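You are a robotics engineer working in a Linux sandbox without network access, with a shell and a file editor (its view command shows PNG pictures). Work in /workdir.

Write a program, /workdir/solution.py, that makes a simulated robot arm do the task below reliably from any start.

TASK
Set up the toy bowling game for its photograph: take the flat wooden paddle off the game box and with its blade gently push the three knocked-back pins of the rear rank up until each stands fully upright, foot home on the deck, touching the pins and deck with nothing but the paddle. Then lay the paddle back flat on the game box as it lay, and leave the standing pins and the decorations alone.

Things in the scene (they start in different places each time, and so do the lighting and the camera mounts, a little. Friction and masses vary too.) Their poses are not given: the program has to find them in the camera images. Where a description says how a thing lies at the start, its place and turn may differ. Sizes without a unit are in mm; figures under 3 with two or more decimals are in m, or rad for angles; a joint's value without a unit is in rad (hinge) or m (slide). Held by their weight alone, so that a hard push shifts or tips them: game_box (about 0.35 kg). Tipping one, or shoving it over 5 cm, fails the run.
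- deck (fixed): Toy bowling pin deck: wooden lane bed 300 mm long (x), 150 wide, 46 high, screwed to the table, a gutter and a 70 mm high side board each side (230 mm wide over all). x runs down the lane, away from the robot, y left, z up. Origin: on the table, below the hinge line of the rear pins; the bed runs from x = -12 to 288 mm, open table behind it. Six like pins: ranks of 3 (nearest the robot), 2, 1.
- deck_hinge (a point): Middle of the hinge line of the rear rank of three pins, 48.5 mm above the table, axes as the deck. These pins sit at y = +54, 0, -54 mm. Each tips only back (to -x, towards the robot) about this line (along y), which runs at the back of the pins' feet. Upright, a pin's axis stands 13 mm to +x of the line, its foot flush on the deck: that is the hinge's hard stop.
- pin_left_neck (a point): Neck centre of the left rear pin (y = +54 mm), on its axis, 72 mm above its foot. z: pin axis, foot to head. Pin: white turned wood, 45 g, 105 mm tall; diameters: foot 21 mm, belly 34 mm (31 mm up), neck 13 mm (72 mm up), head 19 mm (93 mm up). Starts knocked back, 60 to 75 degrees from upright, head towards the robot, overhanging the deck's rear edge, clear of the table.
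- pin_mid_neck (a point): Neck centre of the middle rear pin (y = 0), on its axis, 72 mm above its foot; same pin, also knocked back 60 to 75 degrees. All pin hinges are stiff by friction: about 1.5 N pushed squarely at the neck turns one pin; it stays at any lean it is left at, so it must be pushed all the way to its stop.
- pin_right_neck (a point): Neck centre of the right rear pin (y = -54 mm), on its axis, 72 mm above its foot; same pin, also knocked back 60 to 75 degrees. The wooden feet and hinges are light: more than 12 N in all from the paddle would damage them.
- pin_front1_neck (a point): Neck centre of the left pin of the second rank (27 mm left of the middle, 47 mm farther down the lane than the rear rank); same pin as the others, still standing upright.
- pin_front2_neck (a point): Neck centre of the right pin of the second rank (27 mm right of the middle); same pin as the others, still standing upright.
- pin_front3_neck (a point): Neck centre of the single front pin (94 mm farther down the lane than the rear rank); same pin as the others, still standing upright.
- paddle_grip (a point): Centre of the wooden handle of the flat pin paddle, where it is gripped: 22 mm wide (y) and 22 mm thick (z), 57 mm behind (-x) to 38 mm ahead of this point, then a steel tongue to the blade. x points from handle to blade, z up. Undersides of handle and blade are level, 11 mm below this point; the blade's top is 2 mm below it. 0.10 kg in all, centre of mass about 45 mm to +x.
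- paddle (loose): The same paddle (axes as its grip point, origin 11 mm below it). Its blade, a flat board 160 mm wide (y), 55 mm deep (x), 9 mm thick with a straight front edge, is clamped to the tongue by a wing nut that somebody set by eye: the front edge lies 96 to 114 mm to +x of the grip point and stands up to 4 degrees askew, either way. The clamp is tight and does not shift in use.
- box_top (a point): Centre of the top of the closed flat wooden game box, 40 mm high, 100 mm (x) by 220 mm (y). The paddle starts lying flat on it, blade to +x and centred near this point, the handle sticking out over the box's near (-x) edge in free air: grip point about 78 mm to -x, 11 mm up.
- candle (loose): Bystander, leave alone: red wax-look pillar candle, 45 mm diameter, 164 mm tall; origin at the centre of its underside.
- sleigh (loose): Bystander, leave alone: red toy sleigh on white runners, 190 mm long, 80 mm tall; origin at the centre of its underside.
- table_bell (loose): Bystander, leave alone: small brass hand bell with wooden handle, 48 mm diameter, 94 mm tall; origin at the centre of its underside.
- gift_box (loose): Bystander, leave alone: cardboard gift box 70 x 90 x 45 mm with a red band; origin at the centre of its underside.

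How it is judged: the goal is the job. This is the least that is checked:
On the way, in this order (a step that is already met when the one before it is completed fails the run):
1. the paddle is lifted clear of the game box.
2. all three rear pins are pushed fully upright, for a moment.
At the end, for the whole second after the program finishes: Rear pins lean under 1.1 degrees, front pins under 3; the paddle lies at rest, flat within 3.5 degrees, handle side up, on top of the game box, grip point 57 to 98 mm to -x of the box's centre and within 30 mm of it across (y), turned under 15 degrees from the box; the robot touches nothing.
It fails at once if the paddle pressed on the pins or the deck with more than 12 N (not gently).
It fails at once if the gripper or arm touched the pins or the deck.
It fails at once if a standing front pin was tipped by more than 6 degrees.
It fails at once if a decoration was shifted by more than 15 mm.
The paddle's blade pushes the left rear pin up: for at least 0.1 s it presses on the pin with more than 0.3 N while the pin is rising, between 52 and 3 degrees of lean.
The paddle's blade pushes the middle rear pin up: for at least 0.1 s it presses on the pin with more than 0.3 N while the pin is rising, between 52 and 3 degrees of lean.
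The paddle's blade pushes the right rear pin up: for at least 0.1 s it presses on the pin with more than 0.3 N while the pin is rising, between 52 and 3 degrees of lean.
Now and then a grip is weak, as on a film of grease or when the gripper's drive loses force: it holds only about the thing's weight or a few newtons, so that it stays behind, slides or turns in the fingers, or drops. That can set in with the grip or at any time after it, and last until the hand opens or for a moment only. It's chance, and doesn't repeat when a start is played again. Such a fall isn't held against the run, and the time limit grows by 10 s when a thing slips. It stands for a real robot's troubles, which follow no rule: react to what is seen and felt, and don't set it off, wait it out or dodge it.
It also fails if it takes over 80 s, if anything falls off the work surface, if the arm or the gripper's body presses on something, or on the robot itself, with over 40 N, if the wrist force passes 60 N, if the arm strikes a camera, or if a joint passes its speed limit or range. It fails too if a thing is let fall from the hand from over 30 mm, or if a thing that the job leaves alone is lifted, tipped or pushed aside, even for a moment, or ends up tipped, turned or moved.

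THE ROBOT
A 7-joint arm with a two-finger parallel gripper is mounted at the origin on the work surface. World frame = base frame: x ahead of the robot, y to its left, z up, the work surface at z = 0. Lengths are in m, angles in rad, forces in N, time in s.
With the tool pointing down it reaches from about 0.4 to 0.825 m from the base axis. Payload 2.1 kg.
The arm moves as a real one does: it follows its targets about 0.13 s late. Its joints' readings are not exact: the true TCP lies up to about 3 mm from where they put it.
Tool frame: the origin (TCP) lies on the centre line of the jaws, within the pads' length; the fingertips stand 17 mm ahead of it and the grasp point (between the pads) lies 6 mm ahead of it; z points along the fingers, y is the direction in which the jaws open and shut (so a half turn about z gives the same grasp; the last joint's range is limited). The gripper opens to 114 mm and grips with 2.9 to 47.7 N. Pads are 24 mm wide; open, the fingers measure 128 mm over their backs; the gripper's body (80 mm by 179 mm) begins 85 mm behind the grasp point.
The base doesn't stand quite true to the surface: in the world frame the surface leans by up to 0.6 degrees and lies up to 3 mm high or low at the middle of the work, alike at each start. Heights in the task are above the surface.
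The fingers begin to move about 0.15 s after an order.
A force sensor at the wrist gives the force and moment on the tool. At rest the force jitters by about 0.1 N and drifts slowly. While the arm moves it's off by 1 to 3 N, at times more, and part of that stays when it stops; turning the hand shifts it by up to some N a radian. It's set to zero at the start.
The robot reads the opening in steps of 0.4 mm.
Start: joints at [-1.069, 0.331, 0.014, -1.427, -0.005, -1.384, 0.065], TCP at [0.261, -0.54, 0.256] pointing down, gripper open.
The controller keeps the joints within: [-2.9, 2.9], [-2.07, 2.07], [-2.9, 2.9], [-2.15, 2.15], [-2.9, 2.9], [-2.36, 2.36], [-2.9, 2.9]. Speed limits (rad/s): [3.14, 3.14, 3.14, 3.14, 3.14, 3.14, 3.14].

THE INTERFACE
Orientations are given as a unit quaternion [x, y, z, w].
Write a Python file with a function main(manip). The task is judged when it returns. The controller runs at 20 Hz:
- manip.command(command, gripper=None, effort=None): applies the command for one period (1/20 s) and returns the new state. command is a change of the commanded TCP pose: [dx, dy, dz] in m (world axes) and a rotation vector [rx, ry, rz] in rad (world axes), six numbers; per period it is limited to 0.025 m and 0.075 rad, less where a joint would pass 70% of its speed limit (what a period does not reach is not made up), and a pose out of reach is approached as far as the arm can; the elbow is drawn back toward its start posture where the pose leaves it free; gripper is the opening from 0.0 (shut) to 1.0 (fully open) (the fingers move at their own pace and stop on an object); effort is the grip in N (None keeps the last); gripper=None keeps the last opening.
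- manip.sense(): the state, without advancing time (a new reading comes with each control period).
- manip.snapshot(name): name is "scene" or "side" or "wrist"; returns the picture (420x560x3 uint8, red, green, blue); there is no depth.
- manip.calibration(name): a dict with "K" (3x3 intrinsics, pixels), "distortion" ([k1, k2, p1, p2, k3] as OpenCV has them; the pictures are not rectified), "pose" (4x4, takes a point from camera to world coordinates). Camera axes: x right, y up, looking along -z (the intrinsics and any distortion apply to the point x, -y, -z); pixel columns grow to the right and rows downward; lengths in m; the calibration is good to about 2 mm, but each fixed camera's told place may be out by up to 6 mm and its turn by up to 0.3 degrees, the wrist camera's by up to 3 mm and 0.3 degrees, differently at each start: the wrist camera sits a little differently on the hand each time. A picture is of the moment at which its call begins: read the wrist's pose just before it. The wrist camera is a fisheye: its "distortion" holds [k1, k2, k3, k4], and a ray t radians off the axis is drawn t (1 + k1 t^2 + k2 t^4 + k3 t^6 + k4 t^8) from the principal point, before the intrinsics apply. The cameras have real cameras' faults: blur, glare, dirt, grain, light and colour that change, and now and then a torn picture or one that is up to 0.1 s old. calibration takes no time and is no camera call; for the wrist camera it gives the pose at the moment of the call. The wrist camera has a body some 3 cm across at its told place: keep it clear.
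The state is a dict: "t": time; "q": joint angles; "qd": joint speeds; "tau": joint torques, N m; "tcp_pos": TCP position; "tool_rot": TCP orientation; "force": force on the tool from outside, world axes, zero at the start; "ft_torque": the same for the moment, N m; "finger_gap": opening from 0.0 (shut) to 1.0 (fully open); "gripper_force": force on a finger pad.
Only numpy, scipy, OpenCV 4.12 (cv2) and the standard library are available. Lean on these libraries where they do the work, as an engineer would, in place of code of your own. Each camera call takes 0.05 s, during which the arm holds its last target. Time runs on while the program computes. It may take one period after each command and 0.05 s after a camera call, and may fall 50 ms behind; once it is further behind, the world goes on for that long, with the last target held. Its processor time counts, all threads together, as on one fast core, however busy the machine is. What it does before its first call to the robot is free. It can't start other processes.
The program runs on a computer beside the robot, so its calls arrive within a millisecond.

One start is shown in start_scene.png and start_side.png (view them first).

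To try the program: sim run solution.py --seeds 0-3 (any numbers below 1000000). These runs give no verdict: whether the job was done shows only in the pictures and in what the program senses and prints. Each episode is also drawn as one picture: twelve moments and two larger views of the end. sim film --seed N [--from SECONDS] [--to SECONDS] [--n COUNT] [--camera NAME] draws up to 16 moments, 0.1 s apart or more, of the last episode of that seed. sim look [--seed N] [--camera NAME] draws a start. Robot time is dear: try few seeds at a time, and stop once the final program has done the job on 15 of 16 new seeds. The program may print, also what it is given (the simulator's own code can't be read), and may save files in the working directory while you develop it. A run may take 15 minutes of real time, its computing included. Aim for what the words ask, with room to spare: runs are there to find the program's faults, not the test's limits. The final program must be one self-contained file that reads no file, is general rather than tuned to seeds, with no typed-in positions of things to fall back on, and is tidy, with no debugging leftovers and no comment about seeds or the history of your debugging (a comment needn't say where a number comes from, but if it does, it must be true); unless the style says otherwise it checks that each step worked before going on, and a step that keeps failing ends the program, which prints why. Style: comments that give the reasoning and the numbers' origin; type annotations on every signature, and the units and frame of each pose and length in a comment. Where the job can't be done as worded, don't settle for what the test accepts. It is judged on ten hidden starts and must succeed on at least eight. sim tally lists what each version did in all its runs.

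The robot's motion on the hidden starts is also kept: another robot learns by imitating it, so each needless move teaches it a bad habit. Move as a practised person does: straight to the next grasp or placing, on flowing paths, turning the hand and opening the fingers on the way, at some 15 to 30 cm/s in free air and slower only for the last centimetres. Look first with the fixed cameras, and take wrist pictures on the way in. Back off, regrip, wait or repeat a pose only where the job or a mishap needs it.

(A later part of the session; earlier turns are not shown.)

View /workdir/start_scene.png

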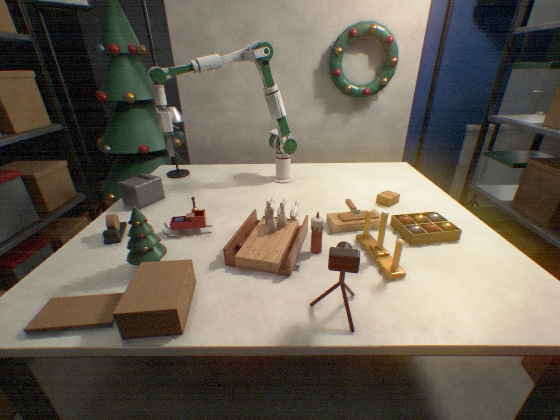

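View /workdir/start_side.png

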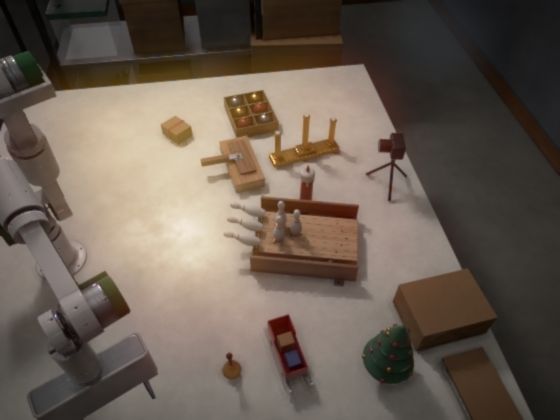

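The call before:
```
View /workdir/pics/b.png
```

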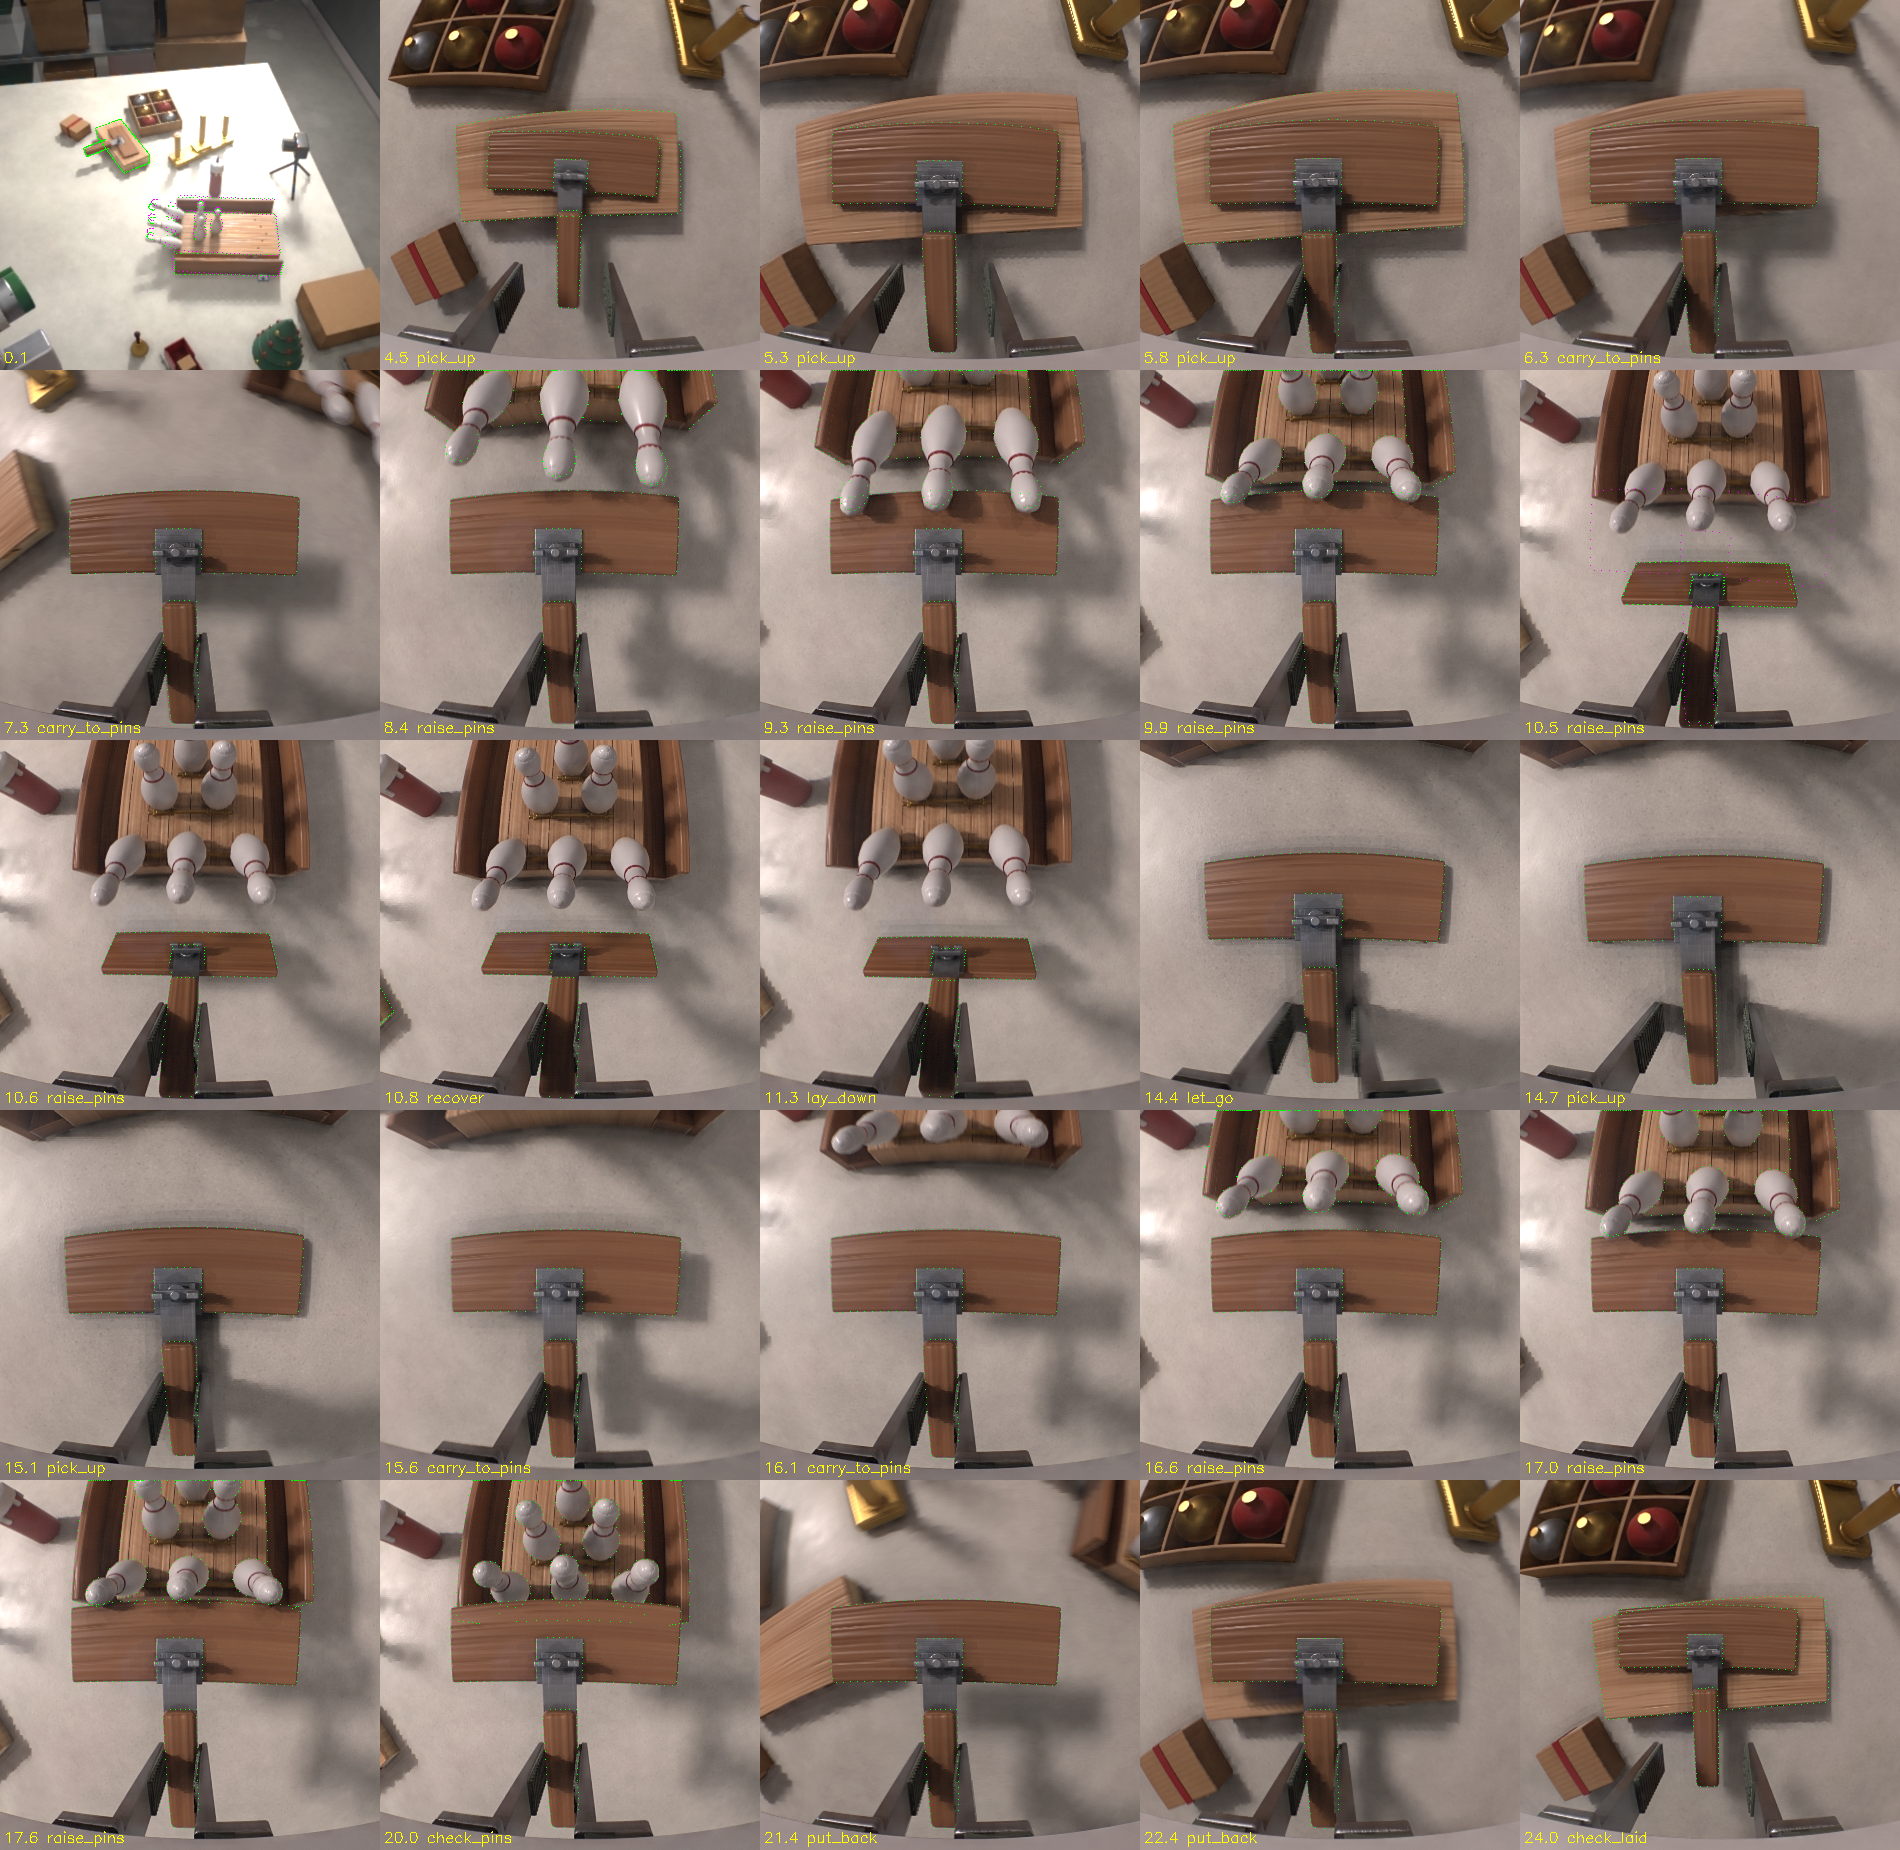

